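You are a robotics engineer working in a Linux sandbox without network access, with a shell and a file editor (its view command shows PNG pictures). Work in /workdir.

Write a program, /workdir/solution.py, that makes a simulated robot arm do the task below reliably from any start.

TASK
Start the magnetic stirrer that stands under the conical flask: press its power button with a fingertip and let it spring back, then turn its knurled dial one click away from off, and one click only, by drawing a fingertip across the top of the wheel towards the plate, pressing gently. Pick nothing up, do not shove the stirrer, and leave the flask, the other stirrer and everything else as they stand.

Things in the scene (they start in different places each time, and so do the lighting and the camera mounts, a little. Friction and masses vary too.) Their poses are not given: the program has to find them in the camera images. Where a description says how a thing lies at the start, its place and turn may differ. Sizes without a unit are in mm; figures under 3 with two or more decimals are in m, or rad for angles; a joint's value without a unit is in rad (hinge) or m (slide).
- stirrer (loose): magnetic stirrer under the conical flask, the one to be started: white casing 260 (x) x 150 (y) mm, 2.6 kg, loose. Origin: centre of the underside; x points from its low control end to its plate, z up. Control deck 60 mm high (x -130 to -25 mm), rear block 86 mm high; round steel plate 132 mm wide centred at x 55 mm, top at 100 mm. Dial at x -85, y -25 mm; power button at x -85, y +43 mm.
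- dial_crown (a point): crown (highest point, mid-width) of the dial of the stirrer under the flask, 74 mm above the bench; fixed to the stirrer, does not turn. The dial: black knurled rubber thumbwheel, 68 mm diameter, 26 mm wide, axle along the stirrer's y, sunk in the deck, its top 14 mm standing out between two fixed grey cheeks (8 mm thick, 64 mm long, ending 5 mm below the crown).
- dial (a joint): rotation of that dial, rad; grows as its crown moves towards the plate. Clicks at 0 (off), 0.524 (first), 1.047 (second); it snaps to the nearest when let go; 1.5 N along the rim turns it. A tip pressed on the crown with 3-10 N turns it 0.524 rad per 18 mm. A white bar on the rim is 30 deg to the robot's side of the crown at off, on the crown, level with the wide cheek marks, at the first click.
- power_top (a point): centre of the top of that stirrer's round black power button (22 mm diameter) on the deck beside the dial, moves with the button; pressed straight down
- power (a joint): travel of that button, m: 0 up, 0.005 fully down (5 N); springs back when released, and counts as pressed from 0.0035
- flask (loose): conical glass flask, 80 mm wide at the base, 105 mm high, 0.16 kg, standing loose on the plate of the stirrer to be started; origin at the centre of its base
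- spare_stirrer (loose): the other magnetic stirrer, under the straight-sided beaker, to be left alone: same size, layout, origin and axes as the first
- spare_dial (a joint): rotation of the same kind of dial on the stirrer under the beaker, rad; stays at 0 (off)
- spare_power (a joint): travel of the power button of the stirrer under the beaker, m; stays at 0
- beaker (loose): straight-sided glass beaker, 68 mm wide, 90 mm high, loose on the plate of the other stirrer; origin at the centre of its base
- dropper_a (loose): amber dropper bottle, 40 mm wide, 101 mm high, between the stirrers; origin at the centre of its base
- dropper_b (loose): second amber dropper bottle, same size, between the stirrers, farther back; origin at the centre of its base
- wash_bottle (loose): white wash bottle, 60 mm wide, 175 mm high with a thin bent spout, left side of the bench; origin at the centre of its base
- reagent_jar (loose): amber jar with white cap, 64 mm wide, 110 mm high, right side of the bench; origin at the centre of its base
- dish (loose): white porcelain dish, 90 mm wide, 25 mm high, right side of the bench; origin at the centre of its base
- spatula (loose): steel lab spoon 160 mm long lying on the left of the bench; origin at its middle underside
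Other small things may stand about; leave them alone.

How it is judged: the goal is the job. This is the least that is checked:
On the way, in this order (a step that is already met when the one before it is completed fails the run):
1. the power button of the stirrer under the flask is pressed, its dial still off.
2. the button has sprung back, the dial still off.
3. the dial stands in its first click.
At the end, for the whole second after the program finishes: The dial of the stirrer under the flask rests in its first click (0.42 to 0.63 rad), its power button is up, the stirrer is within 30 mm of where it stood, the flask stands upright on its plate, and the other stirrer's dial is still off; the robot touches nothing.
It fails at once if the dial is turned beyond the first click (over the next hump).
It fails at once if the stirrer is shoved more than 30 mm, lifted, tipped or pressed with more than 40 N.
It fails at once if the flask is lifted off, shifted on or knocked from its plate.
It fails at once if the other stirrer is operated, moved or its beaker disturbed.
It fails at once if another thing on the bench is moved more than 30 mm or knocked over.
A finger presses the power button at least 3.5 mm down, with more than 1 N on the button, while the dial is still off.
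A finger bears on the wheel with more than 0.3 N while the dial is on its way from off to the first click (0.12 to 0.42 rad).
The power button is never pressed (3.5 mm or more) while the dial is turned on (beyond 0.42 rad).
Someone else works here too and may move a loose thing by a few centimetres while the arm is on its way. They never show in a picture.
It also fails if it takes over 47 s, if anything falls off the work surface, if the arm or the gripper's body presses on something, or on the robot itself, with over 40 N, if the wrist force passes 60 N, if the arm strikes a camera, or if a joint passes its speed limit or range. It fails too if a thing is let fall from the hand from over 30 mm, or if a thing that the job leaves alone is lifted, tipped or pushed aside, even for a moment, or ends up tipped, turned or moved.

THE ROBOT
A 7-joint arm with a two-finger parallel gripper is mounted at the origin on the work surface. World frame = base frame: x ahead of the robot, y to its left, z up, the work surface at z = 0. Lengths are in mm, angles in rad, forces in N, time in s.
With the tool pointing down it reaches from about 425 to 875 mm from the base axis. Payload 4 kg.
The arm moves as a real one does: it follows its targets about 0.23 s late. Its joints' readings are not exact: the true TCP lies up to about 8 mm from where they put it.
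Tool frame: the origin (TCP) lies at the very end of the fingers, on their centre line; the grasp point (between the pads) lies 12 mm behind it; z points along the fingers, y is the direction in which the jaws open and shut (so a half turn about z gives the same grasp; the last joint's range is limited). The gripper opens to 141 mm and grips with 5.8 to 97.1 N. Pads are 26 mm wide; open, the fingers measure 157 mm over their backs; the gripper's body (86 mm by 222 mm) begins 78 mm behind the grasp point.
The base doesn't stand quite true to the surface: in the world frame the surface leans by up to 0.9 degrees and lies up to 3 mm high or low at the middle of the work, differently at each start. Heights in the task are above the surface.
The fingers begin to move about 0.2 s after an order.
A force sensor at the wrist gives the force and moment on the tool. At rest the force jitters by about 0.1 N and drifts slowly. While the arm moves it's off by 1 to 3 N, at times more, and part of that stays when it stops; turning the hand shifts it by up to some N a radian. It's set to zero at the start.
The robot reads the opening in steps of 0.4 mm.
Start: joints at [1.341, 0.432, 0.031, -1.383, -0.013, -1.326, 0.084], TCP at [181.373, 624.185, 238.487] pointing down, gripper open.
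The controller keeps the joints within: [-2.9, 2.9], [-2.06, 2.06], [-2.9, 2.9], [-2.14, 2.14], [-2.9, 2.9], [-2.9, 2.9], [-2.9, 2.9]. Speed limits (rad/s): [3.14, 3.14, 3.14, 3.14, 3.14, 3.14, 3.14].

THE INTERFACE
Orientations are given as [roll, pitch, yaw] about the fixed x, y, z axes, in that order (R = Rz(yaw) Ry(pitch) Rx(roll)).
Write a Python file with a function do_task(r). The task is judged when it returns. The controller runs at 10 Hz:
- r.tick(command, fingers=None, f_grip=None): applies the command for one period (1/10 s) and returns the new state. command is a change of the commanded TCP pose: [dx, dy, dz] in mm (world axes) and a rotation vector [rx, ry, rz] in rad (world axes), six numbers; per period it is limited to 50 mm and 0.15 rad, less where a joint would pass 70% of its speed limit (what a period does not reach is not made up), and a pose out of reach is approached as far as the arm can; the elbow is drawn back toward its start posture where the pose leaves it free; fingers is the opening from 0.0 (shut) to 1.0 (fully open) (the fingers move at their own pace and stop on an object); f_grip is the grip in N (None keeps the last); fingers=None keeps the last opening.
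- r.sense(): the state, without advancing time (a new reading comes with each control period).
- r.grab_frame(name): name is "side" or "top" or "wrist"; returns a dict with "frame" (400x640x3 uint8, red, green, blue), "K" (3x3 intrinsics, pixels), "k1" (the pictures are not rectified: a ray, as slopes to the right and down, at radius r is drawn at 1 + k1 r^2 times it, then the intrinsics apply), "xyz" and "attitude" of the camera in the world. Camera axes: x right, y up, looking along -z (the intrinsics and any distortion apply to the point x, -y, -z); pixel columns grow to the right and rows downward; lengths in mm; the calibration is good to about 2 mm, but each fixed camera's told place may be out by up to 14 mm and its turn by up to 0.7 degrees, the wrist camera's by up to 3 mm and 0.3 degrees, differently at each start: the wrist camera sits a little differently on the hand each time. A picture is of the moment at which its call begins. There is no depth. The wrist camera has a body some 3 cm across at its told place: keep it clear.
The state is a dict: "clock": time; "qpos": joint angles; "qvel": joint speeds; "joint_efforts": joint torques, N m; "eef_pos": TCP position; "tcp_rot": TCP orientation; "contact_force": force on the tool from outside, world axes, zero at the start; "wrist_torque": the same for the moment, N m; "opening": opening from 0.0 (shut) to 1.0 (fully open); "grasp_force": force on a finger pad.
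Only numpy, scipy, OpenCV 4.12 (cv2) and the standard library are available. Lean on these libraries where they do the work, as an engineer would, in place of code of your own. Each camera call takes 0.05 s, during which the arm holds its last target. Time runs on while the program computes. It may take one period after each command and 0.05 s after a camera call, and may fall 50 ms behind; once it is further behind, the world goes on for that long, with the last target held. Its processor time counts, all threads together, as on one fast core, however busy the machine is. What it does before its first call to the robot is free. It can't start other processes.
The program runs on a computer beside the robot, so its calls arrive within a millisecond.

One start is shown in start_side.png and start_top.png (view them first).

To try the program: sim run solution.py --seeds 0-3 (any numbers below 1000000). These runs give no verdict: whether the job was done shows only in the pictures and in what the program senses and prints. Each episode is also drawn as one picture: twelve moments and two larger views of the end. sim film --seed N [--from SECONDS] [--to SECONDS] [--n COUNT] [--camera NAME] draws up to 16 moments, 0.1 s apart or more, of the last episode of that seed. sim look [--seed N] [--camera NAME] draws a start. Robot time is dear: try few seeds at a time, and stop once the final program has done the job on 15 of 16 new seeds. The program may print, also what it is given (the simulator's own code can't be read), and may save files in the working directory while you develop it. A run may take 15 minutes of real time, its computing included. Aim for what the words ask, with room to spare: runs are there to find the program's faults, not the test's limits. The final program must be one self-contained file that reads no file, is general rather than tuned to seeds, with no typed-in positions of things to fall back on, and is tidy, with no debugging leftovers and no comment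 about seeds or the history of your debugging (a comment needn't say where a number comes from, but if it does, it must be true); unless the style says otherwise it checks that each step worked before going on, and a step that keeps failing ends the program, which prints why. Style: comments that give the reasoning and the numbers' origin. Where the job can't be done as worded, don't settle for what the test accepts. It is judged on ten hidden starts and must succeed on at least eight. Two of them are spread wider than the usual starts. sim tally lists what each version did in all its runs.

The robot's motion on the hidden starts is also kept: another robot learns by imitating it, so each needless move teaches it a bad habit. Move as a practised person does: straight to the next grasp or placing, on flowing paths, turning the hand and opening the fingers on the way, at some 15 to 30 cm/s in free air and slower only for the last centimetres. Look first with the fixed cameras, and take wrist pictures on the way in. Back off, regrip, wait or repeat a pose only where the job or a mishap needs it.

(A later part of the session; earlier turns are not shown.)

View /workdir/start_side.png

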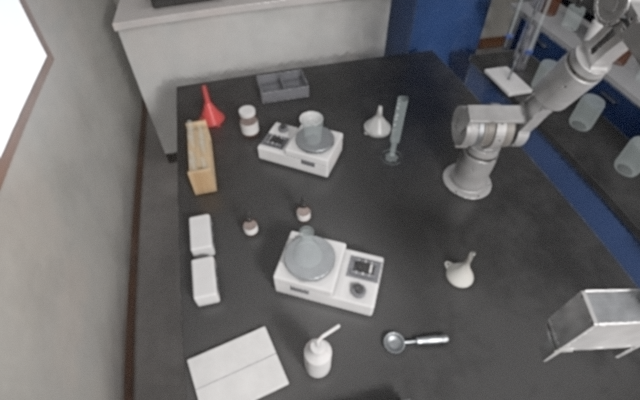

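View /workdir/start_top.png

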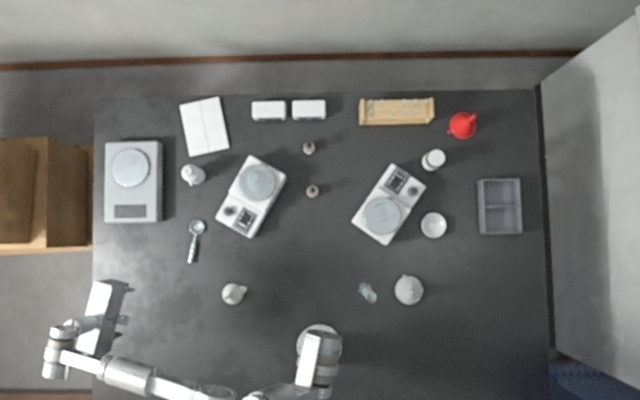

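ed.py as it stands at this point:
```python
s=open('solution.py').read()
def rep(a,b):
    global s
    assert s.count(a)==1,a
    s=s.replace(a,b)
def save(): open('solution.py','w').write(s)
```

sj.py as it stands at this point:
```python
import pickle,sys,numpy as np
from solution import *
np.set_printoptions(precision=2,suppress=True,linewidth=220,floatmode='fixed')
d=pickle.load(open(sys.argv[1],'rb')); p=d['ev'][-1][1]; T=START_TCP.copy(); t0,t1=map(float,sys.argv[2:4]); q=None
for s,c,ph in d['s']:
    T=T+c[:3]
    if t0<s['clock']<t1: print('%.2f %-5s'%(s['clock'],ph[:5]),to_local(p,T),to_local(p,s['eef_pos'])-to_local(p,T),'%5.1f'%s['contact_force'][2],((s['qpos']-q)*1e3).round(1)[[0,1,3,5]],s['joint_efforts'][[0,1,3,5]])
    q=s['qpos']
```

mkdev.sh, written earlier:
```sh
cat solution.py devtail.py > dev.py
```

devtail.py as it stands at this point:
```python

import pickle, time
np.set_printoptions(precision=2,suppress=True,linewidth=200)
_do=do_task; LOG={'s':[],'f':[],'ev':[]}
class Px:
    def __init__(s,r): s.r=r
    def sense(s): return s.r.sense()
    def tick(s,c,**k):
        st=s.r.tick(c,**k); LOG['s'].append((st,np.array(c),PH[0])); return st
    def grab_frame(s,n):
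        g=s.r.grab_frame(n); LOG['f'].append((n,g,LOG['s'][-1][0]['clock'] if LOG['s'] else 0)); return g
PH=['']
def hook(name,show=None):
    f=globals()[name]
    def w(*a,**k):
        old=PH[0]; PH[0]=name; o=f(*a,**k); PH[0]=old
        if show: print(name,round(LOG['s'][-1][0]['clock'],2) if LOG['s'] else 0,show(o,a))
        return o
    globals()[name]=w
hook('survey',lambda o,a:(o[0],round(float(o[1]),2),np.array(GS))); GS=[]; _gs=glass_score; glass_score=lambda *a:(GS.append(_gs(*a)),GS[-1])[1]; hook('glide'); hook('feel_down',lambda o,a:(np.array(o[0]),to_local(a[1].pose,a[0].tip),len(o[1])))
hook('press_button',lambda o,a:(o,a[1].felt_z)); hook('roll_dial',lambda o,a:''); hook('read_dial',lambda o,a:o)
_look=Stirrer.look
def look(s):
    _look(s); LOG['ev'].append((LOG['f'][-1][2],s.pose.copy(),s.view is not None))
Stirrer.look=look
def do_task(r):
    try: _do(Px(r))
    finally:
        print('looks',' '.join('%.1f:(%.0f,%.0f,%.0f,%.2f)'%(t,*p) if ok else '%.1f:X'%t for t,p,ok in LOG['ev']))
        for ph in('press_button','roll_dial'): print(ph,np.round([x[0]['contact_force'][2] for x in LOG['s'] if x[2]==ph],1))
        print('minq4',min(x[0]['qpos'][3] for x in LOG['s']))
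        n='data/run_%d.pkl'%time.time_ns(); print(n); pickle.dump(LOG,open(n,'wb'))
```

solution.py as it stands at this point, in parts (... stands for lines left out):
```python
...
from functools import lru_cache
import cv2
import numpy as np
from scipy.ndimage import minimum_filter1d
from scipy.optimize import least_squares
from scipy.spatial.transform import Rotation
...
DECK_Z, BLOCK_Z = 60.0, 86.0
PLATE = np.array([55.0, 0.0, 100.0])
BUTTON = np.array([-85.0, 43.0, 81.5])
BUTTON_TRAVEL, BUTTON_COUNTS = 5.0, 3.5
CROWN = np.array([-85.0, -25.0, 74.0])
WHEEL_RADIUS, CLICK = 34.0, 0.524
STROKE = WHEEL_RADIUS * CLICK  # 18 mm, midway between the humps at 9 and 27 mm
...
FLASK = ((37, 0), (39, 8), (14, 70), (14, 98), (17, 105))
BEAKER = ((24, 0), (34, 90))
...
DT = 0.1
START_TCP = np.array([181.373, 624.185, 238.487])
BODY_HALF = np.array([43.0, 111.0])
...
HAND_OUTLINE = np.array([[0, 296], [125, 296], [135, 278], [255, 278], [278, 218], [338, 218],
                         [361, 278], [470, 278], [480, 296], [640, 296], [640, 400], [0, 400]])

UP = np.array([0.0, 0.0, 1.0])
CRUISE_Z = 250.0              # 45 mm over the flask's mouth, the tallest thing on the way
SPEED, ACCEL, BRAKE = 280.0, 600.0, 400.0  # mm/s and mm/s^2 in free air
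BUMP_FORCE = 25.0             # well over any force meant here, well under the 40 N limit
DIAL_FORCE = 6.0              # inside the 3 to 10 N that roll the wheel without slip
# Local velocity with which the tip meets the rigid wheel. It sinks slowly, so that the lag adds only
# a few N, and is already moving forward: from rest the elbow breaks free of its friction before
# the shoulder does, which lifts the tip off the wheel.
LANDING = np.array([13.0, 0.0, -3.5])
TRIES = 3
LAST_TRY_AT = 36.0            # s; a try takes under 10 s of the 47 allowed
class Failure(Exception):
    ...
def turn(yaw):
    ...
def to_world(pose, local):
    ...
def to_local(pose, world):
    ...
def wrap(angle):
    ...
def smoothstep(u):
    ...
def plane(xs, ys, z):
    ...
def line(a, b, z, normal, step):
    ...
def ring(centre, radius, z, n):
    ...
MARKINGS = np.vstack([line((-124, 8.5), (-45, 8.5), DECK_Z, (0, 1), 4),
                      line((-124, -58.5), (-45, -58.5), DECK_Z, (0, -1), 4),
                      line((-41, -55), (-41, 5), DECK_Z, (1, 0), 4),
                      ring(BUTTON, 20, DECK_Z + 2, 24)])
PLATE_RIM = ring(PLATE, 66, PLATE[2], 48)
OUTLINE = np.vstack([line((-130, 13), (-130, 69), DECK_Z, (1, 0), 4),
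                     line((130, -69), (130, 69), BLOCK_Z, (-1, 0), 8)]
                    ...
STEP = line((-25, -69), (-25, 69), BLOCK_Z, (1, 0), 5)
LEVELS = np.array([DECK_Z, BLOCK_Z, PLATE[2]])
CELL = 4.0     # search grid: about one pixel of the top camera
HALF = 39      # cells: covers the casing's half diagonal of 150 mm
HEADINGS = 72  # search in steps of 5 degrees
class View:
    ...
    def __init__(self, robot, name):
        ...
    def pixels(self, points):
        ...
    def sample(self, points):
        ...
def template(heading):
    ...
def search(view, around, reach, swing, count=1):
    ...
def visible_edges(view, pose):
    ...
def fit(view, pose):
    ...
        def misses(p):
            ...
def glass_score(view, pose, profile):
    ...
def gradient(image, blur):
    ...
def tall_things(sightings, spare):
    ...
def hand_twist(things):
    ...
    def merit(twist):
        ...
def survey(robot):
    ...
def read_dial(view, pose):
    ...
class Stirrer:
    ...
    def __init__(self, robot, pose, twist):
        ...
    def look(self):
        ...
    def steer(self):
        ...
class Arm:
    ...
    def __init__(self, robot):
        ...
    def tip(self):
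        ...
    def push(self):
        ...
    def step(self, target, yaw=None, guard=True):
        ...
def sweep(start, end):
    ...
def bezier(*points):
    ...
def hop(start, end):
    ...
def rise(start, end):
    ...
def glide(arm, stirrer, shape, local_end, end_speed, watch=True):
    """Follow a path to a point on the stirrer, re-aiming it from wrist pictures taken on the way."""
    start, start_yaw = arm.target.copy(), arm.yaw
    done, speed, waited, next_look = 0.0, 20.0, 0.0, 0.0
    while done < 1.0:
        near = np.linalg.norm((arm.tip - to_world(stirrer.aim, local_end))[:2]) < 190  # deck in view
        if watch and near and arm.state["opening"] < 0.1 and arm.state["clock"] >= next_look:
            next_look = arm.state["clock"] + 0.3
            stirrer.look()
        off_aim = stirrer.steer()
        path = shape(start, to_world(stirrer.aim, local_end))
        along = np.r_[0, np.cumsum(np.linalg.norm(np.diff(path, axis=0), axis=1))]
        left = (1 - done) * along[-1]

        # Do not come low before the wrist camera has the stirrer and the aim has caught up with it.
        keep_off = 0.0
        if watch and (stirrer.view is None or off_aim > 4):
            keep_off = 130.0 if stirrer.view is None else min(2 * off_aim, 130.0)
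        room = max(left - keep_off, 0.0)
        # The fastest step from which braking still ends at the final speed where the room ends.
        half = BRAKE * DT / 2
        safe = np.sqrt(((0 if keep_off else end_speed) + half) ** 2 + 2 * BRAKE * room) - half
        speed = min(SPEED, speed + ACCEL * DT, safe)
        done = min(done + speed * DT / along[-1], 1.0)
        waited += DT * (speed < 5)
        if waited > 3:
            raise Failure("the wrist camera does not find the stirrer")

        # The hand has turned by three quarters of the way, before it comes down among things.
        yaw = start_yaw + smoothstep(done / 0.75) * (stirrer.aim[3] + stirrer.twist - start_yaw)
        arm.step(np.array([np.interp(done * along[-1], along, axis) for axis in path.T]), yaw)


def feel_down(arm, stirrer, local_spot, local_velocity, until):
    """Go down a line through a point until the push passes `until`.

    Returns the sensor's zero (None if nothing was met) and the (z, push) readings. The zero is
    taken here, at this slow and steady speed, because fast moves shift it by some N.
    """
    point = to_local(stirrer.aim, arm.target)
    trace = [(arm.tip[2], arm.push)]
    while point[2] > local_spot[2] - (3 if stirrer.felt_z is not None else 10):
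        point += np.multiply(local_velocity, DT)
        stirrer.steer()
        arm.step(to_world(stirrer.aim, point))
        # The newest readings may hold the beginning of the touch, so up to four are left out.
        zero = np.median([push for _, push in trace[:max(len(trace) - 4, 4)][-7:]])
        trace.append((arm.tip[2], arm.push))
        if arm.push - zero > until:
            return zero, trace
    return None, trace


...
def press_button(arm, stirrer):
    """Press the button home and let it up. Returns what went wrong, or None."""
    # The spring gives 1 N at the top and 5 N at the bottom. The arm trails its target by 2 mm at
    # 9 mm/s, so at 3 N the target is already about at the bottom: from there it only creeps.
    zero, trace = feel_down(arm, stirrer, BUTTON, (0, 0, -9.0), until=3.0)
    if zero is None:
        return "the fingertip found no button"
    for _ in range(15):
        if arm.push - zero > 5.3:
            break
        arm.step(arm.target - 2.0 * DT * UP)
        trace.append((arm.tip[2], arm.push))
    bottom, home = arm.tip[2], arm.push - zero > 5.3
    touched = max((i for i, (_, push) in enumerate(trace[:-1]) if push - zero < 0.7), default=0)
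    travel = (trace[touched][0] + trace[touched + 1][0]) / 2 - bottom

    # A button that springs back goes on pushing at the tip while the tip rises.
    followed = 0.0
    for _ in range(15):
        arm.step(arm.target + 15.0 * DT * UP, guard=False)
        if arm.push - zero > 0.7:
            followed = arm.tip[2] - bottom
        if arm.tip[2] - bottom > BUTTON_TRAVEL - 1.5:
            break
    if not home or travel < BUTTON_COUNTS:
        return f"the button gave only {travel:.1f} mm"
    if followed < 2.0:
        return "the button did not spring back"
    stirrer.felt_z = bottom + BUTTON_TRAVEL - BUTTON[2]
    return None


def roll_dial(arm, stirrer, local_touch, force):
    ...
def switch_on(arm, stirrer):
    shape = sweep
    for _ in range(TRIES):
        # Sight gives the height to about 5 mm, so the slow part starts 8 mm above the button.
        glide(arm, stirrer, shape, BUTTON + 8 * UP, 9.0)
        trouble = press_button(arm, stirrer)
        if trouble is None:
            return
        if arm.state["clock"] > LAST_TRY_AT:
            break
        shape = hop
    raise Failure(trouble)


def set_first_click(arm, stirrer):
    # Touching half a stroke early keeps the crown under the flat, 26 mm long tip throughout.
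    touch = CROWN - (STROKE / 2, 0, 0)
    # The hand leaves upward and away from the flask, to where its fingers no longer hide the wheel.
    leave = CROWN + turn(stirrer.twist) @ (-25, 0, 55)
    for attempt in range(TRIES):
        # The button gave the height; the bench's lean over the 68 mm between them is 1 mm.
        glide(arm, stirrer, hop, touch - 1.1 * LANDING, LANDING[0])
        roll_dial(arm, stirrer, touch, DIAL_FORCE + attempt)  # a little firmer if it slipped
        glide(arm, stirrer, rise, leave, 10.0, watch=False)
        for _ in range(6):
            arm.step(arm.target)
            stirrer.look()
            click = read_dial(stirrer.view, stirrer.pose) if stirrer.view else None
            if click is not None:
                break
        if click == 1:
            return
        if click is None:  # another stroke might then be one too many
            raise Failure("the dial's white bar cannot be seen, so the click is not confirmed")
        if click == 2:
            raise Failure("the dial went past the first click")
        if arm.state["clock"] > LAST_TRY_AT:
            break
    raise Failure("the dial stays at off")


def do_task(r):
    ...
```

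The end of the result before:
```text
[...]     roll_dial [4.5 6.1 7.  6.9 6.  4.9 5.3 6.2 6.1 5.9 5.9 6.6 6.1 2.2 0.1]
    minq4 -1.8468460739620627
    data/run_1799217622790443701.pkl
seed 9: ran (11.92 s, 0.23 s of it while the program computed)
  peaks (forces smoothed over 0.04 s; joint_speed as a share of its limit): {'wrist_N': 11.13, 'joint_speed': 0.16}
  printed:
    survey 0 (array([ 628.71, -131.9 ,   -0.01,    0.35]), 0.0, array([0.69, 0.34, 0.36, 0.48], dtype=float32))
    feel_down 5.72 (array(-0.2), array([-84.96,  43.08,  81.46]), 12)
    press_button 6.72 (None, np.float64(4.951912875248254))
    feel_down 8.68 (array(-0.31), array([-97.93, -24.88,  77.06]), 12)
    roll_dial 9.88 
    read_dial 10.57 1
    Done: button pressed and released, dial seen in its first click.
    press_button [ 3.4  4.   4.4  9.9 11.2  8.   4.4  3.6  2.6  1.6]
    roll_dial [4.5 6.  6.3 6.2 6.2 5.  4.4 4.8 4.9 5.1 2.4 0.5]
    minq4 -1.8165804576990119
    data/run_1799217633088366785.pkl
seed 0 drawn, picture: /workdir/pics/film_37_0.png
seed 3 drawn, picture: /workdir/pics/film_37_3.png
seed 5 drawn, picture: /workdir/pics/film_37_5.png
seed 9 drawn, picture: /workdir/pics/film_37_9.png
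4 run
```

```bash
cd /workdir; python3 - <<'E'
from ed import *
import ed
rep('''re-aiming it from wrist pictures taken on the way."""''','''re-aiming it from wrist pictures taken on the way.

    Returns False if it had to stop short because the pictures do not show the stirrer.
    """''')
rep('''        if waited > 3:
            raise Failure("the wrist camera does not find the stirrer")
''','''        if waited > 1.5:
            return False
''')
rep('''for axis in path.T]), yaw)
''','''for axis in path.T]), yaw)
    return True


def approach(arm, stirrer, shape, local_end, end_speed):
    """Glide to a point; if the stirrer is lost from sight, look for it once more from above."""
    if not glide(arm, stirrer, shape, local_end, end_speed):
        glide(arm, stirrer, rise, (-120, 0, CRUISE_Z), 10.0, watch=False)
        if not glide(arm, stirrer, hop, local_end, end_speed):
            raise Failure("the wrist camera does not find the stirrer")
''')
rep("glide(arm, stirrer, shape, BUTTON + 8","approach(arm, stirrer, shape, BUTTON + 8")
rep("glide(arm, stirrer, hop, touch","approach(arm, stirrer, hop, touch")
rep('''    Returns the sensor's zero (None if nothing was met) and the (z, push) readings. The zero is
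    taken here, at this slow and steady speed, because fast moves shift it by some N.
''','''    Returns the sensor's zero and the (z, push) readings; the zero is None if nothing was met or
    the stirrer has just been moved. It is taken at this slow speed, as fast moves shift it by some N.
''')
rep('''    while point[2] > local_spot[2] - (3 if stirrer.felt_z is not None else 10):
        point += np.multiply(local_velocity, DT)
        stirrer.steer()
''','''    floor = local_spot[2] - (10 if stirrer.felt_z is None else 3)  # twice the height's doubt
    while point[2] > floor:
        if len(trace) == 2:  # a last look, while the lagging tip is still in the air
            stirrer.look()
        if stirrer.steer() > 8:
            break
        point += np.multiply(local_velocity, DT)
''')
save()
s=open('devtail.py').read()
s=s.replace("g=s.r.grab_frame(n);","g=s.r.grab_frame(n); g=FAULT(n,g,LOG['s'][-1][0]['clock'] if LOG['s'] else 0);").replace("PH=['']","PH=['']; FAULT=lambda n,g,t:g")
open('devtail.py','w').write(s)
E
sh mkdev.sh
# A: wrist pictures place the stirrer 40 mm off until late in the approach (looks like a late push); hand twisted
cat dev.py > fa.py; cat >> fa.py <<'E'
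hand_twist=lambda t:0.5
def FAULT(n,g,t):
    if n=='wrist' and t<3.3: g=dict(g,xyz=np.array(g['xyz'])+[30,-30,0])
    return g
E
# B: blank wrist pictures for a while after the button; hand twisted the other way
cat dev.py > fb.py; cat >> fb.py <<'E'
hand_twist=lambda t:-0.5
def FAULT(n,g,t):
    if n=='wrist' and 5<t<8.5: g=dict(g,frame=g['frame']*0+80)
    return g
E
sim run fa.py --seeds 4; sim run fb.py --seeds 10
```

```text
seed 4: ran (17.8 s, 0.35 s of it while the program computed)
  peaks (forces smoothed over 0.04 s; joint_speed as a share of its limit): {'wrist_N': 7.62, 'joint_speed': 0.19}
  printed:
    survey 0 (array([547.91, 167.18,  -0.01,  -0.45]), 0.5, array([0.43, 0.87, 0.82, 0.41], dtype=float32))
    feel_down 5.37 (array(None, dtype=object), array([-84.95,  43.08,  73.82]), 21)
    press_button 5.37 ('the fingertip found no button', None)
    feel_down 10.85 (array(0.12), array([-84.92,  43.07,  81.93]), 12)
    press_button 12.15 (None, np.float64(7.861143284398565))
    feel_down 14.35 (array(0.08), array([-94.39, -24.97,  80.32]), 14)
    roll_dial 15.75 
    read_dial 16.45 1
    Done: button pressed and released, dial seen in its first click.
    looks 1.9:(587,134,-1,-0.44) 2.3:(586,135,-0,-0.43) 2.6:(586,137,3,-0.43) 3.0:(586,137,3,-0.43) 3.4:X 5.4:X 5.7:X 6.1:X 6.4:X 6.8:X 7.1:X 8.3:(557,166,2,-0.44) 8.7:(557,166,2,-0.44) 9.0:(557,166,3,-0.44) 9.3:(556,167,3,-0.43) 9.8:(556,168,5,-0.43) 12.2:(556,168,5,-0.42) 12.5:(556,168,4,-0.43) 12.8:(556,167,2,-0.43) 13.1:(556,167,2,-0.44) 16.4:(556,167,2,-0.44)
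    press_button [4.  4.5 4.8 4.9 6.2 7.1 7.1 7.1 7.1 5.7 4.5 2.7 1.2]
    roll_dial [6.4 7.6 7.8 7.  5.8 4.7 5.6 5.8 6.1 6.5 7.6 6.7 2.1 0.1]
    minq4 -1.9697486734491692
    data/run_1799217742153615795.pkl
seed 4 drawn, picture: /workdir/pics/film_38_4.png
1 run
seed 10: ran (18.73 s, 0.68 s of it while the program computed)
  peaks (forces smoothed over 0.04 s; joint_speed as a share of its limit): {'wrist_N': 7.96, 'joint_speed': 0.25}
  printed:
    survey 0 (array([624.71, 176.98,  -0.01,  -0.47]), -0.5, array([0.47, 0.74, 0.69, 0.44], dtype=float32))
    feel_down 3.93 (array(-0.29), array([-85.65,  43.42,  83.84]), 7)
    press_button 6.03 ('the button gave only 4.2 mm', None)
    feel_down 11.56 (array(-0.05), array([-85.18,  43.37,  82.88]), 11)
    press_button 12.76 (None, np.float64(8.650274602503686))
    feel_down 15.11 (array(-0.08), array([-93.4 , -25.29,  77.18]), 15)
    roll_dial 16.61 
    read_dial 17.31 1
    Done: button pressed and released, dial seen in its first click.
    looks 2.0:(628,165,-0,-0.46) 2.3:(629,167,2,-0.46) 2.7:(629,167,3,-0.46) 3.0:(629,168,3,-0.45) 3.4:(629,168,4,-0.46) 6.0:X 6.4:X 6.7:X 7.1:X 7.4:X 7.8:X 9.1:(630,167,5,-0.46) 9.5:(631,167,5,-0.46) 9.8:(630,167,5,-0.46) 10.2:(630,168,4,-0.45) 10.6:(629,168,4,-0.46) 12.8:(628,169,3,-0.45) 13.1:(629,168,4,-0.46) 13.5:(629,168,6,-0.47) 13.8:(629,168,5,-0.47) 17.3:(629,168,5,-0.46)
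    press_button [2.8 2.8 3.  3.1 3.  3.2 3.3 3.2 3.7 3.5 3.6 3.7 3.9 4.1 4.1 4.2 4.2 3.7 2.8 2.  0.1 3.9 4.5 5.  6.3 6.9 7.3 7.6 7.7 7.5 4.5 3.  2.3]
    roll_dial [ 3.4  5.3  6.5  6.3  5.8  5.3  4.3  5.3  6.   5.5  5.6  6.1  5.7  2.1 -0.1]
    minq4 -1.7993381082440274
    data/run_1799217781519461837.pkl
seed 10 drawn, picture: /workdir/pics/film_39_10.png
1 run
```

```bash
cd /workdir; python3 sj.py data/run_1799217781519461837.pkl 3 6.1
```

```text
3.03 glide [-85.34  42.58 100.74] [ 3.16  1.33 39.82]  -0.2 [-14.90  11.40 -21.30  33.80] [ -1.88 -25.89  10.68   0.63]
3.18 glide [-85.46  42.31  91.74] [ 5.65 -0.75 26.60]  -1.1 [-18.20  15.60 -26.80  43.50] [ -0.73 -26.89  10.75   0.58]
3.28 glide [-85.61  42.26  86.90] [ 4.05 -0.31 19.77]  -0.2 [ -6.30   8.10 -13.70  20.90] [ -1.86 -26.85  10.34   0.52]
3.38 feel_ [-85.71  42.26  85.95] [ 1.66  0.43 11.32]  -0.4 [ -4.20   6.00 -11.50  16.60] [ -1.90 -27.44  10.39   0.61]
3.53 feel_ [-85.86  42.40  85.75] [-2.39  2.70  3.71]  -0.7 [ -3.70   3.30 -10.50  14.30] [ -4.63 -26.97   9.86   0.64]
3.63 feel_ [-85.94  42.47  85.20] [-1.29  1.54  2.16]   0.1 [-6.50  0.00 -3.70  4.70] [ -1.96 -30.40   9.64   0.55]
3.73 feel_ [-85.98  42.51  84.48] [-0.84  0.69  0.92]   0.4 [-6.90  0.00 -2.90  2.90] [ -2.28 -36.80   9.73   0.60]
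3.83 feel_ [-86.00  42.53  83.66] [-0.70  0.43  0.06]   2.7 [-6.60 -0.10 -2.30  2.30] [ -2.93 -44.70   8.93   0.61]
3.93 feel_ [-86.01  42.53  82.81] [-0.66  0.43 -0.22]   2.9 [-6.30 -1.10 -2.50  2.50] [ -3.21 -44.55   8.81   0.69]
4.03 press [-86.01  42.53  82.61] [-0.67  0.43 -0.22]   2.8 [-6.00 -2.60 -2.60  2.10] [ -3.38 -44.25   8.86   0.72]
4.13 press [-86.01  42.53  82.41] [-0.64  0.44 -0.04]   2.8 [-5.80 -2.80 -2.50  1.90] [ -3.65 -44.01   8.77   0.66]
4.23 press [-86.01  42.53  82.21] [-0.63  0.44  0.14]   3.0 [-5.50 -2.50 -2.20  1.50] [ -3.85 -43.92   8.79   0.63]
4.33 press [-86.01  42.53  82.01] [-0.58  0.43  0.29]   3.1 [-5.30 -2.20 -2.00  1.30] [ -4.03 -43.82   8.71   0.61]
4.43 press [-86.01  42.53  81.81] [-0.59  0.44  0.38]   3.0 [-5.10 -2.00 -1.80  1.10] [ -4.27 -43.77   8.62   0.61]
4.53 press [-86.01  42.53  81.61] [-0.60  0.44  0.41]   3.2 [-4.90 -1.80 -1.80  1.10] [ -4.48 -43.65   8.68   0.73]
4.63 press [-86.01  42.53  81.41] [-0.58  0.44  0.45]   3.3 [-4.70 -1.70 -1.60  1.00] [ -4.62 -43.50   8.48   0.70]
4.73 press [-86.01  42.53  81.21] [-0.33  0.27  0.49]   3.2 [-4.70 -1.50 -1.60  1.10] [ -4.37 -43.59   8.52   0.65]
4.83 press [-86.01  42.53  81.01] [-0.05  0.05  0.53]   3.7 [-4.70 -1.50 -1.60  1.00] [ -4.44 -43.38   8.38   0.61]
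4.93 press [-86.01  42.53  80.81] [-0.03  0.07  0.54]   3.5 [-4.30 -1.40 -1.50  0.90] [ -4.52 -43.22   8.48   0.64]
5.03 press [-86.01  42.53  80.61] [-0.03  0.10  0.55]   3.6 [-4.10 -1.30 -1.50  0.90] [ -4.49 -43.13   8.41   0.64]
5.13 press [-86.01  42.53  80.41] [-0.03  0.10  0.53]   3.7 [-4.00 -1.20 -1.40  0.90] [ -4.45 -43.03   8.38   0.71]
5.23 press [-86.01  42.53  80.21] [0.01 0.10 0.55]   3.9 [-3.90 -1.20 -1.40  0.80] [ -4.55 -42.90   8.36   0.69]
5.33 press [-86.01  42.53  80.01] [0.03 0.09 0.54]   4.1 [-3.80 -1.10 -1.40  0.80] [ -4.56 -42.87   8.31   0.65]
5.43 press [-86.01  42.53  79.81] [-0.01  0.10  0.52]   4.1 [-3.60 -1.00 -1.30  0.70] [ -4.64 -42.71   8.22   0.66]
5.53 press [-86.01  42.53  81.31] [ 0.01  0.10 -1.15]   4.2 [-3.50 -1.00 -1.20  0.70] [ -4.67 -42.80   8.26   0.62]
5.63 press [-86.01  42.53  82.81] [ 0.02  0.09 -2.38]   4.2 [-3.40 -1.50 -0.80 -0.10] [ -4.56 -43.03   8.38   0.36]
5.73 press [-86.01  42.53  84.31] [ 0.02  0.11 -3.05]   3.7 [-3.20 -2.00 -0.30 -1.20] [ -4.60 -43.16   8.57  -0.48]
5.83 press [-86.01  42.53  85.81] [ 0.15  0.03 -3.40]   2.8 [-3.10 -2.30 -0.10 -1.70] [ -4.49 -43.65   9.05  -0.63]
5.93 press [-86.01  42.53  87.31] [ 0.82 -0.49 -3.65]   2.0 [-3.40 -2.40 -0.10 -1.60] [ -3.48 -44.24   9.78  -0.65]
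6.03 press [-86.01  42.53  88.81] [ 1.16 -0.78 -3.91]   0.1 [-3.20 -2.40 -0.10 -1.70] [ -2.91 -44.79  10.87  -0.84]
```

```bash
cd /workdir; python3 - <<'E'
from ed import *
rep('''    # The spring gives 1 N at the top and 5 N at the bottom. The arm trails its target by 2 mm at
    # 9 mm/s, so at 3 N the target is already about at the bottom: from there it only creeps.
    zero, trace = feel_down(arm, stirrer, BUTTON, (0, 0, -9.0), until=3.0)
''','''    zero, trace = feel_down(arm, stirrer, BUTTON, (0, 0, -PRESS_SPEED), until=2.0)
''')
rep('''    for _ in range(15):
        if arm.push - zero > 5.3:
            break
        arm.step(arm.target - 2.0 * DT * UP)
''','''    for _ in range(20):
        if arm.push - zero > 5.3:
            break
        # The spring measures 0.8 N per mm up to its 5 N, which tells where the stop is. Beyond the
        # stop the force climbs by 9 N per mm, so the target goes just past it and then only creeps.
        stop = arm.tip[2] - (5.0 - (arm.push - zero)) / 0.8
        arm.step(arm.target - np.clip(arm.target[2] - stop + 0.3, 1.5 * DT, PRESS_SPEED * DT) * UP)
''')
rep('''        # Sight gives the height to about 5 mm, so the slow part starts 8 mm above the button.
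        approach(arm, stirrer, shape, BUTTON + 8 * UP, 9.0)''','''        # Touch has found the button up to 5 mm higher than sight; the slow part starts well above that.
        approach(arm, stirrer, shape, BUTTON + 11 * UP, PRESS_SPEED)''')
rep("DIAL_FORCE = 6.0 ","PRESS_SPEED = 10.0            # mm/s onto the button, whose spring takes up the arm's lag\nDIAL_FORCE = 6.0 ")
rep("        if stirrer.steer() > 8:","        if stirrer.view is None or stirrer.steer() > 8:")
rep("the stirrer has just been moved. It is taken at this slow speed, as fast moves shift it by some N.","the stirrer is not where it was. It is taken at this slow speed, as fast moves shift it by some N.")
rep('''    if not home or travel < BUTTON_COUNTS:
''','''    if not home:
        return "the button did not reach its stop"
    if travel < BUTTON_COUNTS:
''')
save()
E
sh mkdev.sh; sim run dev.py --seeds 20-25
```

```text
seed 20: ran (13.61 s, 0.51 s of it while the program computed)
  peaks (forces smoothed over 0.04 s; joint_speed as a share of its limit): {'wrist_N': 7.84, 'joint_speed': 0.15}
  printed:
    survey 0 (array([ 525.56, -346.33,    0.  ,   -0.38]), 0.0, array([0.26, 0.53, 0.69, 0.32], dtype=float32))
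    feel_down 6.96 (array(0.34), array([-85.35,  42.93,  80.62]), 15)
    press_button 8.16 (None, np.float64(7.152054376213272))
    feel_down 10.26 (array(0.39), array([-96.64, -24.98,  76.4 ]), 13)
    roll_dial 11.56 
    read_dial 12.26 1
    Done: button pressed and released, dial seen in its first click.
    looks 4.2:(520,-336,2,-0.39) 4.6:(521,-334,5,-0.39) 4.9:(522,-333,6,-0.39) 5.3:(522,-332,7,-0.39) 5.6:(522,-332,7,-0.38) 8.2:(522,-332,8,-0.38) 8.5:(522,-332,7,-0.38) 8.9:(522,-332,6,-0.38) 9.1:(522,-332,6,-0.38) 12.3:(522,-333,5,-0.39)
    press_button [3.2 3.5 4.  4.3 4.9 6.5 7.6 4.7 4.3 3.8 3.  2.4]
    roll_dial [7.  7.9 7.5 6.9 6.4 6.3 4.9 6.2 7.1 7.3 6.9 3.1 0.9]
    minq4 -1.8749418152225
    data/run_1799217845322931040.pkl
seed 21: ran (11.69 s, 0.49 s of it while the program computed)
  peaks (forces smoothed over 0.04 s; joint_speed as a share of its limit): {'wrist_N': 8.49, 'joint_speed': 0.18}
  printed:
    survey 0 (array([621.09, 169.11,  -0.01,  -0.03]), 0.0, array([0.81, 0.43, 0.4 , 0.73], dtype=float32))
    feel_down 5.04 (array(0.38), array([-85.18,  42.71,  81.19]), 14)
    press_button 6.24 (None, np.float64(5.625000008629783))
    feel_down 8.24 (array(0.11), array([-96.51, -24.9 ,  77.31]), 12)
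    roll_dial 9.64 
    read_dial 10.34 1
    Done: button pressed and released, dial seen in its first click.
    looks 2.4:(622,153,1,-0.03) 2.7:(621,155,2,-0.03) 3.1:(621,156,4,-0.03) 3.4:(620,157,4,-0.03) 3.8:(620,157,5,-0.03) 6.2:(620,158,5,-0.02) 6.6:(620,158,5,-0.03) 6.9:(620,157,4,-0.03) 7.2:(620,157,3,-0.03) 10.3:(621,157,3,-0.03)
    press_button [2.8 3.1 3.9 4.9 5.  7.9 8.5 5.4 4.6 3.9 3.3 2.4]
    roll_dial [3.8 5.2 6.1 5.2 4.7 4.6 5.3 4.4 5.9 6.  6.6 6.1 2.7 0.1]
    minq4 -1.8548043836909553
    data/run_1799217842378699187.pkl
seed 22: ran (12.57 s, 0.47 s of it while the program computed)
  peaks (forces smoothed over 0.04 s; joint_speed as a share of its limit): {'wrist_N': 8.95, 'joint_speed': 0.16}
  printed:
    survey 0 (array([ 547.  , -143.14,   -0.  ,    0.21]), 0.0, array([0.7 , 0.42, 0.32, 0.51], dtype=float32))
    feel_down 6.03 (array(0.15), array([-84.91,  43.12,  82.95]), 13)
    press_button 7.33 (None, np.float64(3.7051505882218265))
    feel_down 9.32 (array(0.17), array([-98.53, -24.43,  78.7 ]), 12)
    roll_dial 10.53 
    read_dial 11.22 1
    Done: button pressed and released, dial seen in its first click.
    looks 3.5:(556,-144,1,0.21) 3.8:(555,-143,0,0.22) 4.2:(554,-142,1,0.22) 4.5:(554,-142,1,0.22) 4.9:(554,-142,1,0.22) 7.3:(554,-142,1,0.22) 7.7:(554,-142,1,0.22) 8.0:(554,-142,0,0.22) 8.3:(553,-142,-0,0.22) 11.2:(554,-143,-1,0.21)
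    press_button [3.2 4.1 4.6 4.8 5.  7.  8.1 9.  9.2 6.5 4.8 3.2 1.9]
    roll_dial [6.8 8.  8.1 7.1 6.  5.1 5.5 6.4 6.6 6.9 3.9 2.1]
    minq4 -1.9585894520075668
    data/run_1799217844419665815.pkl
seed 23: ran (11.39 s, 0.39 s of it while the program computed)
  peaks (forces smoothed over 0.04 s; joint_speed as a share of its limit): {'wrist_N': 8.6, 'joint_speed': 0.26}
  printed:
    survey 0 (array([507.29, 218.35,  -0.  ,  -0.31]), 0.0, array([0.45, 0.88, 0.44, 0.27], dtype=float32))
    feel_down 4.64 (array(0.33), array([-85.11,  42.71,  79.81]), 16)
    press_button 5.74 (None, np.float64(4.6148624221521))
    feel_down 7.94 (array(-0.16), array([-94.32, -25.12,  75.32]), 14)
    roll_dial 9.34 
    read_dial 10.04 1
    Done: button pressed and released, dial seen in its first click.
    looks 1.8:(510,222,2,-0.32) 2.1:(509,225,3,-0.31) 2.5:(509,226,3,-0.31) 2.8:(508,227,5,-0.31) 3.2:(508,227,5,-0.31) 5.7:(508,227,5,-0.31) 6.1:(508,227,5,-0.31) 6.4:(509,227,4,-0.31) 6.7:(509,227,4,-0.31) 10.0:(509,226,3,-0.32)
    press_button [3.4 3.6 4.5 5.  7.5 8.3 5.2 4.5 3.8 2.8 2.5]
    roll_dial [4.5 8.3 8.3 8.  7.1 6.4 5.1 4.9 5.3 5.5 5.9 5.7 5.1 1.2]
    minq4 -2.006666087858296
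    data/run_1799217841897581114.pkl
seed 24: ran (13.23 s, 0.33 s of it while the program computed)
  peaks (forces smoothed over 0.04 s; joint_speed as a share of its limit): {'wrist_N': 12.56, 'joint_speed': 0.16}
  printed:
    survey 0 (array([ 537.41, -237.78,   -0.  ,    0.13]), 0.0, array([0.18, 0.32, 0.54, 0.32], dtype=float32))
    feel_down 6.13 (array(-0.2), array([-85.01,  42.96,  83.91]), 12)
    press_button 7.43 (None, np.float64(2.209948536787124))
    feel_down 9.63 (array(-0.1), array([-94.44, -25.01,  77.98]), 14)
    roll_dial 11.13 
    read_dial 11.83 1
    Done: button pressed and released, dial seen in its first click.
    looks 3.7:(547,-244,-1,0.12) 4.0:(545,-244,-1,0.12) 4.4:(545,-244,-2,0.12) 4.7:(545,-243,-1,0.12) 5.1:(545,-243,-1,0.12) 7.4:(545,-243,-1,0.13) 7.8:(545,-243,-1,0.13) 8.1:(545,-243,-1,0.13) 8.4:(545,-243,-2,0.13) 11.8:(545,-244,-2,0.12)
    press_button [ 2.7  3.2  4.   4.3  4.7  6.7  9.6 11.8 11.3  4.7  4.1  2.5  1.8]
    roll_dial [2.9 4.7 6.1 6.5 6.2 6.4 5.3 4.6 5.4 6.  6.5 6.4 6.4 2.7 0.4]
    minq4 -1.9131580537143857
    data/run_1799217867902263081.pkl
seed 25: ran (11.47 s, 0.37 s of it while the program computed)
  peaks (forces smoothed over 0.04 s; joint_speed as a share of its limit): {'wrist_N': 7.1, 'joint_speed': 0.25}
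  printed:
    survey 0 (array([588.2 , 261.81,  -0.  ,  -0.31]), 0.0, array([0.39, 0.73, 0.56, 0.3 ], dtype=float32))
    feel_down 4.32 (array(-0.49), array([-84.99,  42.72,  83.72]), 12)
    press_button 5.82 (None, np.float64(5.034414738709586))
    feel_down 7.92 (array(0.01), array([-95.65, -25.01,  77.17]), 13)
    roll_dial 9.42 
    read_dial 10.12 1
    Done: button pressed and released, dial seen in its first click.
    looks 1.8:(603,260,-2,-0.31) 2.1:(603,261,-0,-0.31) 2.4:(602,262,-2,-0.31) 2.8:(601,263,1,-0.30) 3.2:(601,263,2,-0.30) 5.8:(601,263,3,-0.30) 6.2:(601,263,2,-0.30) 6.5:(601,263,3,-0.31) 6.8:(601,263,2,-0.30) 10.1:(602,263,2,-0.31)
    press_button [2.1 2.9 3.4 4.  4.2 4.3 4.5 4.6 5.9 6.2 4.3 4.  3.1 2.7 1.7]
    roll_dial [4.  5.5 6.3 5.9 4.6 4.2 5.3 6.2 6.3 6.4 6.2 7.  7.1 3.2 0. ]
    minq4 -1.7863167538622147
    data/run_1799217866165970200.pkl
seed 20 drawn, picture: /workdir/pics/film_45_20.png
seed 21 drawn, picture: /workdir/pics/film_45_21.png
seed 22 drawn, picture: /workdir/pics/film_45_22.png
seed 23 drawn, picture: /workdir/pics/film_45_23.png
seed 24 drawn, picture: /workdir/pics/film_45_24.png
seed 25 drawn, picture: /workdir/pics/film_45_25.png
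6 run
```

View /workdir/pics/film_45_24.png

```bash
cd /workdir; cat solution.py | sed -n 225,560p; awk 'length>110{print FILENAME": "FNR": "length}' solution.py
```

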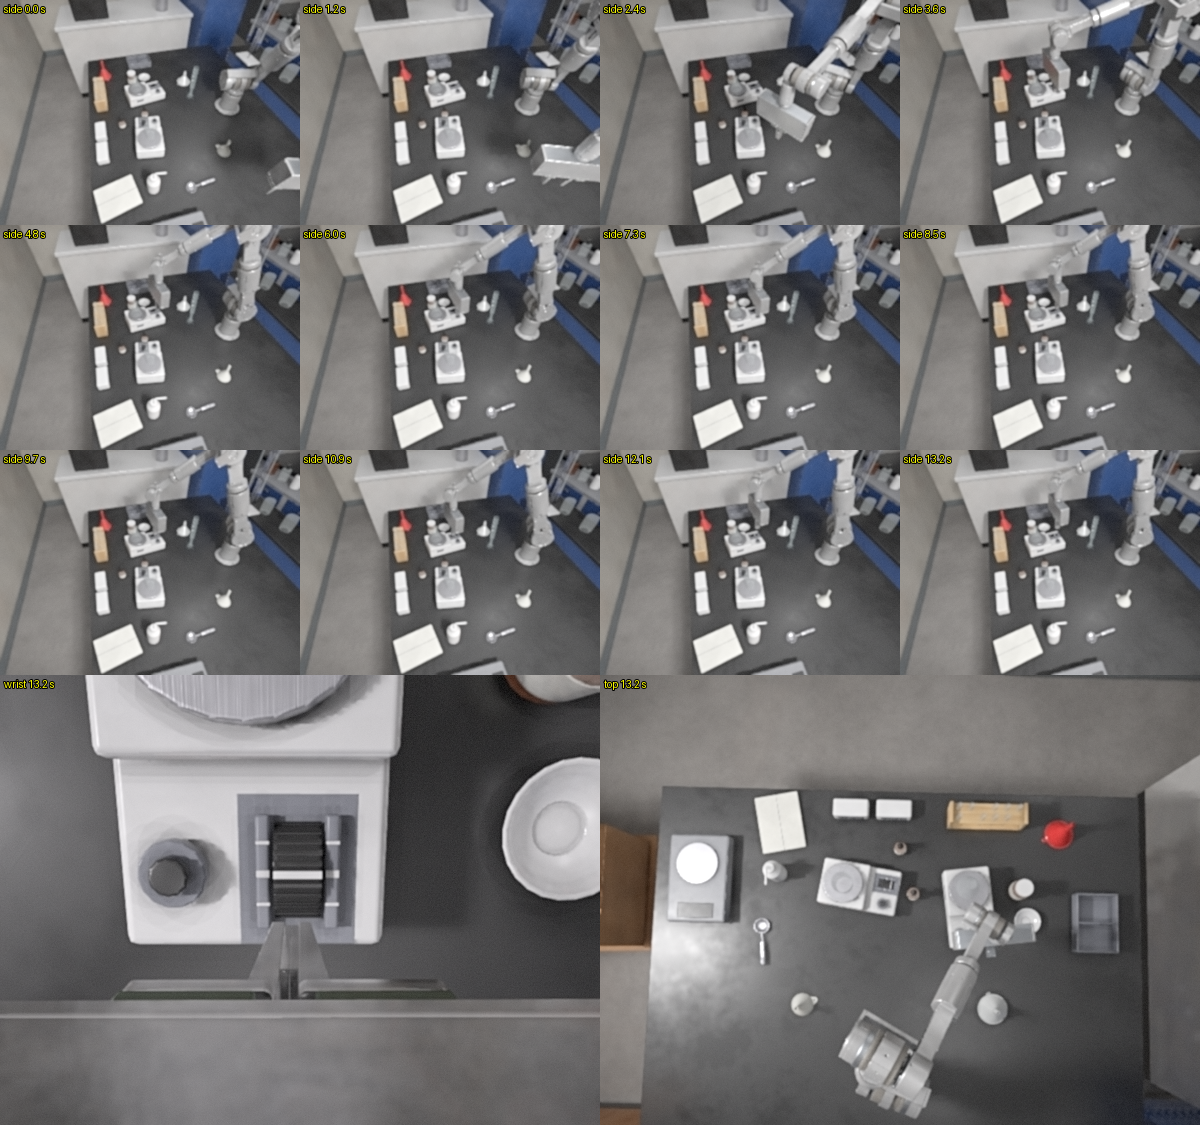

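```text
    return pose, ((normals[agree, :2] ** 2).sum(0) / in_sight).min()


def glass_score(view, pose, profile):
    """How well a vessel's silhouette, anywhere on the plate, lies on the picture's gradients."""
    foot, zoom = to_world(pose, PLATE), 4
    rings = np.array([view.pixels(foot + ring((0, 0), radius, z, 32)[:, :3]) for radius, z in profile])
    corner = rings.min((0, 1)) - 4
    rings = np.rint((rings - corner) * zoom).astype(np.int32)
    mask = np.zeros(rings.max((0, 1))[::-1] + 4 * zoom, np.uint8)
    for pair in zip(rings, rings[1:]):
        cv2.fillConvexPoly(mask, cv2.convexHull(np.vstack(pair)), 1)
    contour = cv2.findContours(mask, cv2.RETR_EXTERNAL, cv2.CHAIN_APPROX_NONE)[0][0][::zoom, 0]
    inward = gradient(mask.astype(np.float32), zoom)[contour[:, 1], contour[:, 0]]
    inward /= np.linalg.norm(inward, axis=1, keepdims=True)

    span = np.arange(-28, 29, 2.0)  # a vessel can stand this far off centre and still be on the plate
    offsets = plane(span, span, 0).reshape(-1, 3)
    offsets = offsets[np.linalg.norm(offsets, axis=1) <= span[-1]]
    shifts = view.pixels(foot + 50 * UP + offsets) - view.pixels(foot + 50 * UP)
    uv = (contour / zoom + corner + shifts[:, None]).astype(np.float32)

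    # Glass is a little brighter and a little greener than what lies behind it. The gradients are
    # faint, so their direction counts and not their size, down to a floor near the picture's noise.
    score = 0.0
    for image, blur, floor in ((view.log, 0.6, 0.007), (view.colour[..., 1] - view.colour[..., 0], 0.8, 0.002)):
        slope = cv2.remap(gradient(image, blur), uv, None, cv2.INTER_LINEAR)
        along = (slope * inward).sum(-1)
        score = score + (along * np.abs(along) / ((slope ** 2).sum(-1) + floor ** 2)).mean(1) / 2
    return score.max()


def gradient(image, blur):
    return np.dstack(np.gradient(cv2.GaussianBlur(image, (0, 0), blur))[::-1])


def tall_things(sightings, spare):
    """Local (x, y, radius) of what stands as high as the gripper's body, 164 mm when on the dial.

    `sightings` holds (view, pose of the stirrer in that view), so each camera's error cancels.
    """
    own = sightings[0][1]  # `spare` was found in the same picture as this one
    # Flask and beaker: the radius at that height, plus 20 mm for standing off centre.
    things = [[*PLATE[:2], 18 + 20], [*to_local(own, to_world(spare, PLATE))[:2], 34 + 20]]
    bare_deck = plane(np.arange(-60, -45), np.arange(20, 60), DECK_Z)
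    for z in (150, 170):  # the wash bottle's shoulder and spout
        grid = plane(np.arange(-260, 100, 5), np.arange(-220, 240, 5), z)
        # It stands on the left of the bench; the white things elsewhere are all low.
        white = to_world(own, grid)[..., 1] > max(own[1], spare[1])
        for view, pose in sightings:  # a point in the air is filled only if both cameras see white there
            image, seen = view.sample(to_world(pose, grid))
            casing = np.median(view.sample(to_world(pose, bare_deck))[0])
            white &= seen & (image > (np.median(image) + casing) / 2)
        for pose in (own, spare):  # the casings are white too; 25 mm allows for their parallax
            white &= (np.abs(to_local(pose, to_world(own, grid))[..., :2]) > (130 + 25, 75 + 25)).any(-1)
        things += [[x, y, 0] for x, y, _ in grid[white]]
    return np.array(things)


def hand_twist(things):
    """The least turn of the hand from the stirrer's heading that keeps its wide body clear."""
    def merit(twist):
        gap = np.inf
        for tip in (BUTTON[:2], CROWN[:2] + (STROKE / 2, 0)):
            outside = np.abs((things[:, :2] - tip) @ turn(twist)[:2, :2]) - BODY_HALF
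            distance = np.linalg.norm(np.maximum(outside, 0), axis=1) + np.minimum(outside.max(1), 0)
            gap = min(gap, (distance - things[:, 2]).min())
        return min(gap, 25.0) - 5.0 * abs(twist)  # beyond 25 mm of room, prefer the straight hand

    return max(np.linspace(-0.5, 0.5, 11), key=merit)  # more would hide the panel behind the hand


def survey(robot):
    """From the fixed cameras: the pose of the stirrer under the flask, and the hand's twist."""
    for _ in range(TRIES):
        top, side = View(robot, "top"), View(robot, "side")
        # The search covers the bench in front of the arm as far as it reaches, at every heading.
        rough = search(top, np.array([600.0, 0, 0, 0]), (320, 560), np.pi, count=3)
        # Stirrers agree on 0.6 or more of their edges, other white things on under 0.4.
        above = [pose for pose, agreed in (fit(top, p) for p in rough) if agreed > 0.45][:2]
        if len(above) < 2:
            trouble = "the top camera does not show two stirrers"
            continue
        beside = [fit(side, search(side, pose, (60, 60), 0.05)[0])[0] for pose in above]
        # The task puts the controls on the robot's side, which weighs against a stirrer turned away.
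        flask = [glass_score(side, seen, FLASK) - glass_score(side, seen, BEAKER)
                 - 0.25 * smoothstep(abs(wrap(pose[3])) - 1.0) for pose, seen in zip(above, beside)]
        if abs(flask[0] - flask[1]) < 0.1:
            trouble = "the flask cannot be told from the beaker"
            continue
        k = int(np.argmax(flask))
        things = tall_things([(top, above[k]), (side, beside[k])], above[1 - k])
        # The two cameras err independently, so their mean is nearer than either as a rule.
        return np.r_[(above[k] + beside[k])[:3] / 2, wrap(above[k][3])], hand_twist(things)
    raise Failure(trouble)


def read_dial(view, pose):
    """The click at which the white bar stands (0 is off), or None if the picture does not show it."""
    angles = np.radians(np.arange(-40.0, 40.5, 0.5))
    rim = CROWN + WHEEL_RADIUS * np.c_[np.sin(angles), np.zeros_like(angles), np.cos(angles) - 1]
    values, seen = view.sample(to_world(pose, rim[:, None] + np.linspace(-9, 9, 7)[:, None] * (0, 1, 0)))
    # The bar is 4 mm wide; a 2.7 mm minimum filter removes the thinner glints on the knurls.
    profile = minimum_filter1d(np.median(values, axis=1), 9)
    windows = [np.abs(angles - (click - 1) * CLICK) < 0.11 for click in range(3)]
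    bright = np.array([profile[window].max() for window in windows])
    runner_up, best = np.argsort(bright)[-2:]
    if not seen[windows[best]].all() or bright[best] - bright[runner_up] < 0.15:
        return None
    return int(best)


class Stirrer:
    """What is known of the stirrer to be started, kept up to date with the wrist camera."""

    def __init__(self, robot, pose, twist):
        self.robot, self.twist = robot, twist
        self.pose = pose          # as last seen
        self.aim = pose.copy()    # follows `pose` gradually, so that the hand's path stays smooth
        self.felt_z = None        # height by touch, better than by sight
        self.view = None          # the last wrist picture, if it showed the stirrer
        self.misses = 0

    def look(self):
        view = View(self.robot, "wrist")
        # The fixed cameras' error plus a push of a few centimetres; wider if that keeps failing.
        reach, swing = (80, 0.26) if self.misses < 4 else (130, 0.6)
        guesses = self.pose, search(view, self.pose, (reach, reach), swing)[0]
        pose, agreed = max((fit(view, guess) for guess in guesses), key=lambda result: result[1])
        if agreed > 0.6 and abs(pose[2]) < 25:
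            self.pose, self.view, self.misses = pose, view, 0
        else:
            self.view, self.misses = None, self.misses + 1

    def steer(self):
        """Move the aim one period towards the pose; returns how far the controls are still off."""
        error = self.pose - self.aim
        error[3] = wrap(error[3])
        if self.felt_z is not None:
            error[2] = self.felt_z - self.aim[2]
        size = np.linalg.norm(error * (1, 1, 1, 100))  # the controls lie about 100 mm from the origin
        self.aim += error * min(0.5, 10.0 / max(size, 1e-6))
        return size


# ---------------------------------------------------------------- moving

class Arm:
    """Takes absolute targets for a hand that points down with its fingers shut."""

    def __init__(self, robot):
        self.robot = robot
        self.state = robot.sense()
        # Commands add up from the nominal start, which the first reading misses by up to 7 mm.
        self.target = START_TCP.copy() if np.linalg.norm(self.tip - START_TCP) < 15 else self.tip
        self.attitude = Rotation.from_euler("xyz", self.state["tcp_rot"])
        self.yaw = self.state["tcp_rot"][2]

    @property
    def tip(self):
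        return np.array(self.state["eef_pos"], float)

    @property
    def push(self):
        return self.state["contact_force"][2]

    def step(self, target, yaw=None, guard=True):
        if yaw is not None:
            self.yaw += np.clip(yaw - self.yaw, -0.13, 0.13)  # under the controller's 0.15 a period
        attitude = Rotation.from_euler("xyz", [np.pi, 0.0, self.yaw])
        command = np.r_[target - self.target, (attitude * self.attitude.inv()).as_rotvec()]
        self.state = self.robot.tick(command, fingers=0.0)
        self.target, self.attitude = np.array(target, float), attitude
        if guard and np.linalg.norm(self.state["contact_force"]) > BUMP_FORCE:
            raise Failure("the hand met something harder than expected")


def sweep(start, end):
    """Round the base, where the reach is sure, at cruising height; then curve down onto `end`."""
    u = 1 - np.linspace(1, 0, 200) ** 2  # dense at the end, where the path turns downward
    radius = np.interp(u, (0, 1), (np.hypot(*start[:2]), np.hypot(*end[:2])))
    bearing = np.interp(u, (0, 1), (np.arctan2(start[1], start[0]), np.arctan2(end[1], end[0])))
    xy = radius[:, None] * np.c_[np.cos(bearing), np.sin(bearing)]
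    # A quarter ellipse 110 mm long keeps the tip above 205 mm until 35 mm from the end.
    near = 1 - np.minimum(np.linalg.norm(xy - end[:2], axis=1) / 110.0, 1.0)
    cruise = start[2] + (CRUISE_Z - start[2]) * smoothstep(4 * u)
    return np.c_[xy, end[2] + (cruise - end[2]) * np.sqrt(1 - near ** 2)]


def bezier(*points):
    u = np.linspace(0, 1, 60)[:, None]
    return np.hstack([(1 - u) ** 3, 3 * u * (1 - u) ** 2, 3 * u ** 2 * (1 - u), u ** 3]) @ np.array(points)


def hop(start, end):
    """A low arch that comes straight down on `end`."""
    top = max(start[2], end[2] + 25)
    return bezier(start, [*start[:2], top], [*end[:2], top], end)


def rise(start, end):
    """Straight up at first, so that the tip does not drag the wheel back, then over to `end`."""
    return bezier(start, start + 25 * UP, end - 15 * UP, end)


def glide(arm, stirrer, shape, local_end, end_speed, watch=True):
    """Follow a path to a point on the stirrer, re-aiming it from wrist pictures taken on the way.

    Returns False if it had to stop short because the pictures do not show the stirrer.
    """
    start, start_yaw = arm.target.copy(), arm.yaw
    done, speed, waited, next_look = 0.0, 20.0, 0.0, 0.0
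    while done < 1.0:
        near = np.linalg.norm((arm.tip - to_world(stirrer.aim, local_end))[:2]) < 190  # deck in view
        if watch and near and arm.state["opening"] < 0.1 and arm.state["clock"] >= next_look:
            next_look = arm.state["clock"] + 0.3
            stirrer.look()
        off_aim = stirrer.steer()
        path = shape(start, to_world(stirrer.aim, local_end))
        along = np.r_[0, np.cumsum(np.linalg.norm(np.diff(path, axis=0), axis=1))]
        left = (1 - done) * along[-1]

        # Do not come low before the wrist camera has the stirrer and the aim has caught up with it.
        keep_off = 0.0
        if watch and (stirrer.view is None or off_aim > 4):
            keep_off = 130.0 if stirrer.view is None else min(2 * off_aim, 130.0)
        room = max(left - keep_off, 0.0)
        # The fastest step from which braking still ends at the final speed where the room ends.
        half = BRAKE * DT / 2
        safe = np.sqrt(((0 if keep_off else end_speed) + half) ** 2 + 2 * BRAKE * room) - half
        speed = min(SPEED, speed + ACCEL * DT, safe)
        done = min(done + speed * DT / along[-1], 1.0)
        waited += DT * (speed < 5)
        if waited > 1.5:
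            return False

        # The hand has turned by three quarters of the way, before it comes down among things.
        yaw = start_yaw + smoothstep(done / 0.75) * (stirrer.aim[3] + stirrer.twist - start_yaw)
        arm.step(np.array([np.interp(done * along[-1], along, axis) for axis in path.T]), yaw)
    return True


def approach(arm, stirrer, shape, local_end, end_speed):
    """Glide to a point; if the stirrer is lost from sight, look for it once more from above."""
    if not glide(arm, stirrer, shape, local_end, end_speed):
        glide(arm, stirrer, rise, (-120, 0, CRUISE_Z), 10.0, watch=False)
        if not glide(arm, stirrer, hop, local_end, end_speed):
            raise Failure("the wrist camera does not find the stirrer")


def feel_down(arm, stirrer, local_spot, local_velocity, until):
    """Go down a line through a point until the push passes `until`.

    Returns the sensor's zero and the (z, push) readings; the zero is None if nothing was met or
    the stirrer is not where it was. It is taken at this slow speed, as fast moves shift it by some N.
    """
    point = to_local(stirrer.aim, arm.target)
    trace = [(arm.tip[2], arm.push)]
    floor = local_spot[2] - (10 if stirrer.felt_z is None else 3)  # twice the height's doubt
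    while point[2] > floor:
        if len(trace) == 2:  # a last look, while the lagging tip is still in the air
            stirrer.look()
        if stirrer.view is None or stirrer.steer() > 8:
            break
        point += np.multiply(local_velocity, DT)
        arm.step(to_world(stirrer.aim, point))
        # The newest readings may hold the beginning of the touch, so up to four are left out.
        zero = np.median([push for _, push in trace[:max(len(trace) - 4, 4)][-7:]])
        trace.append((arm.tip[2], arm.push))
        if arm.push - zero > until:
            return zero, trace
    return None, trace


# ---------------------------------------------------------------- the job

def press_button(arm, stirrer):
    """Press the button home and let it up. Returns what went wrong, or None."""
    zero, trace = feel_down(arm, stirrer, BUTTON, (0, 0, -PRESS_SPEED), until=2.0)
    if zero is None:
        return "the fingertip found no button"
    for _ in range(20):
        if arm.push - zero > 5.3:
            break
        # The spring measures 0.8 N per mm up to its 5 N, which tells where the stop is. Beyond the
        # stop the force climbs by 9 N per mm, so the target goes just past it and then only creeps.
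        stop = arm.tip[2] - (5.0 - (arm.push - zero)) / 0.8
        arm.step(arm.target - np.clip(arm.target[2] - stop + 0.3, 1.5 * DT, PRESS_SPEED * DT) * UP)
        trace.append((arm.tip[2], arm.push))
    bottom, home = arm.tip[2], arm.push - zero > 5.3
    touched = max((i for i, (_, push) in enumerate(trace[:-1]) if push - zero < 0.7), default=0)
    travel = (trace[touched][0] + trace[touched + 1][0]) / 2 - bottom

    # A button that springs back goes on pushing at the tip while the tip rises.
    followed = 0.0
    for _ in range(15):
        arm.step(arm.target + 15.0 * DT * UP, guard=False)
        if arm.push - zero > 0.7:
            followed = arm.tip[2] - bottom
        if arm.tip[2] - bottom > BUTTON_TRAVEL - 1.5:
            break
    if not home:
        return "the button did not reach its stop"
    if travel < BUTTON_COUNTS:
        return f"the button gave only {travel:.1f} mm"
    if followed < 2.0:
        return "the button did not spring back"
    stirrer.felt_z = bottom + BUTTON_TRAVEL - BUTTON[2]
    return None


def roll_dial(arm, stirrer, local_touch, force):
    """Land on the crown, draw the tip one click's length towards the plate with `force`, and let go."""
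    zero, _ = feel_down(arm, stirrer, local_touch, LANDING, until=1.5)
    if zero is None:
        return
    forward, first_tip = turn(stirrer.aim[3])[:, 0], arm.tip
    # By now the target lies about 1 mm inside the wheel, which builds roughly the force wanted.
    target, last_error = arm.target.copy(), 0.0
    for period in range(30):
        push, travelled = arm.push - zero, (arm.tip - first_tip) @ forward
        if travelled > STROKE - 1.5:  # the rest follows while the tip unloads
            break
        if travelled > 4.0 and push < 1.5:
            # A wheel let go snaps to a click, and drawing on could then take it over the next hump.
            break
        # On the wheel the arm gives 4 to 10 N per mm, 0.3 s late, so the PI gains are kept low
        # and the first readings, in which the force is still building, are not acted on.
        error = force - push
        if period >= 2:
            target[2] -= 0.018 * error + 0.045 * (error - last_error)
        last_error = error
        # The target ends 1.5 mm beyond the stroke, as friction holds the loaded tip that far back.
        target += forward * np.clip(STROKE + 1.5 - (target - first_tip) @ forward, 0, LANDING[0] * DT)
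        arm.step(target)
    for _ in range(10):
solution.py: 250: 112
```

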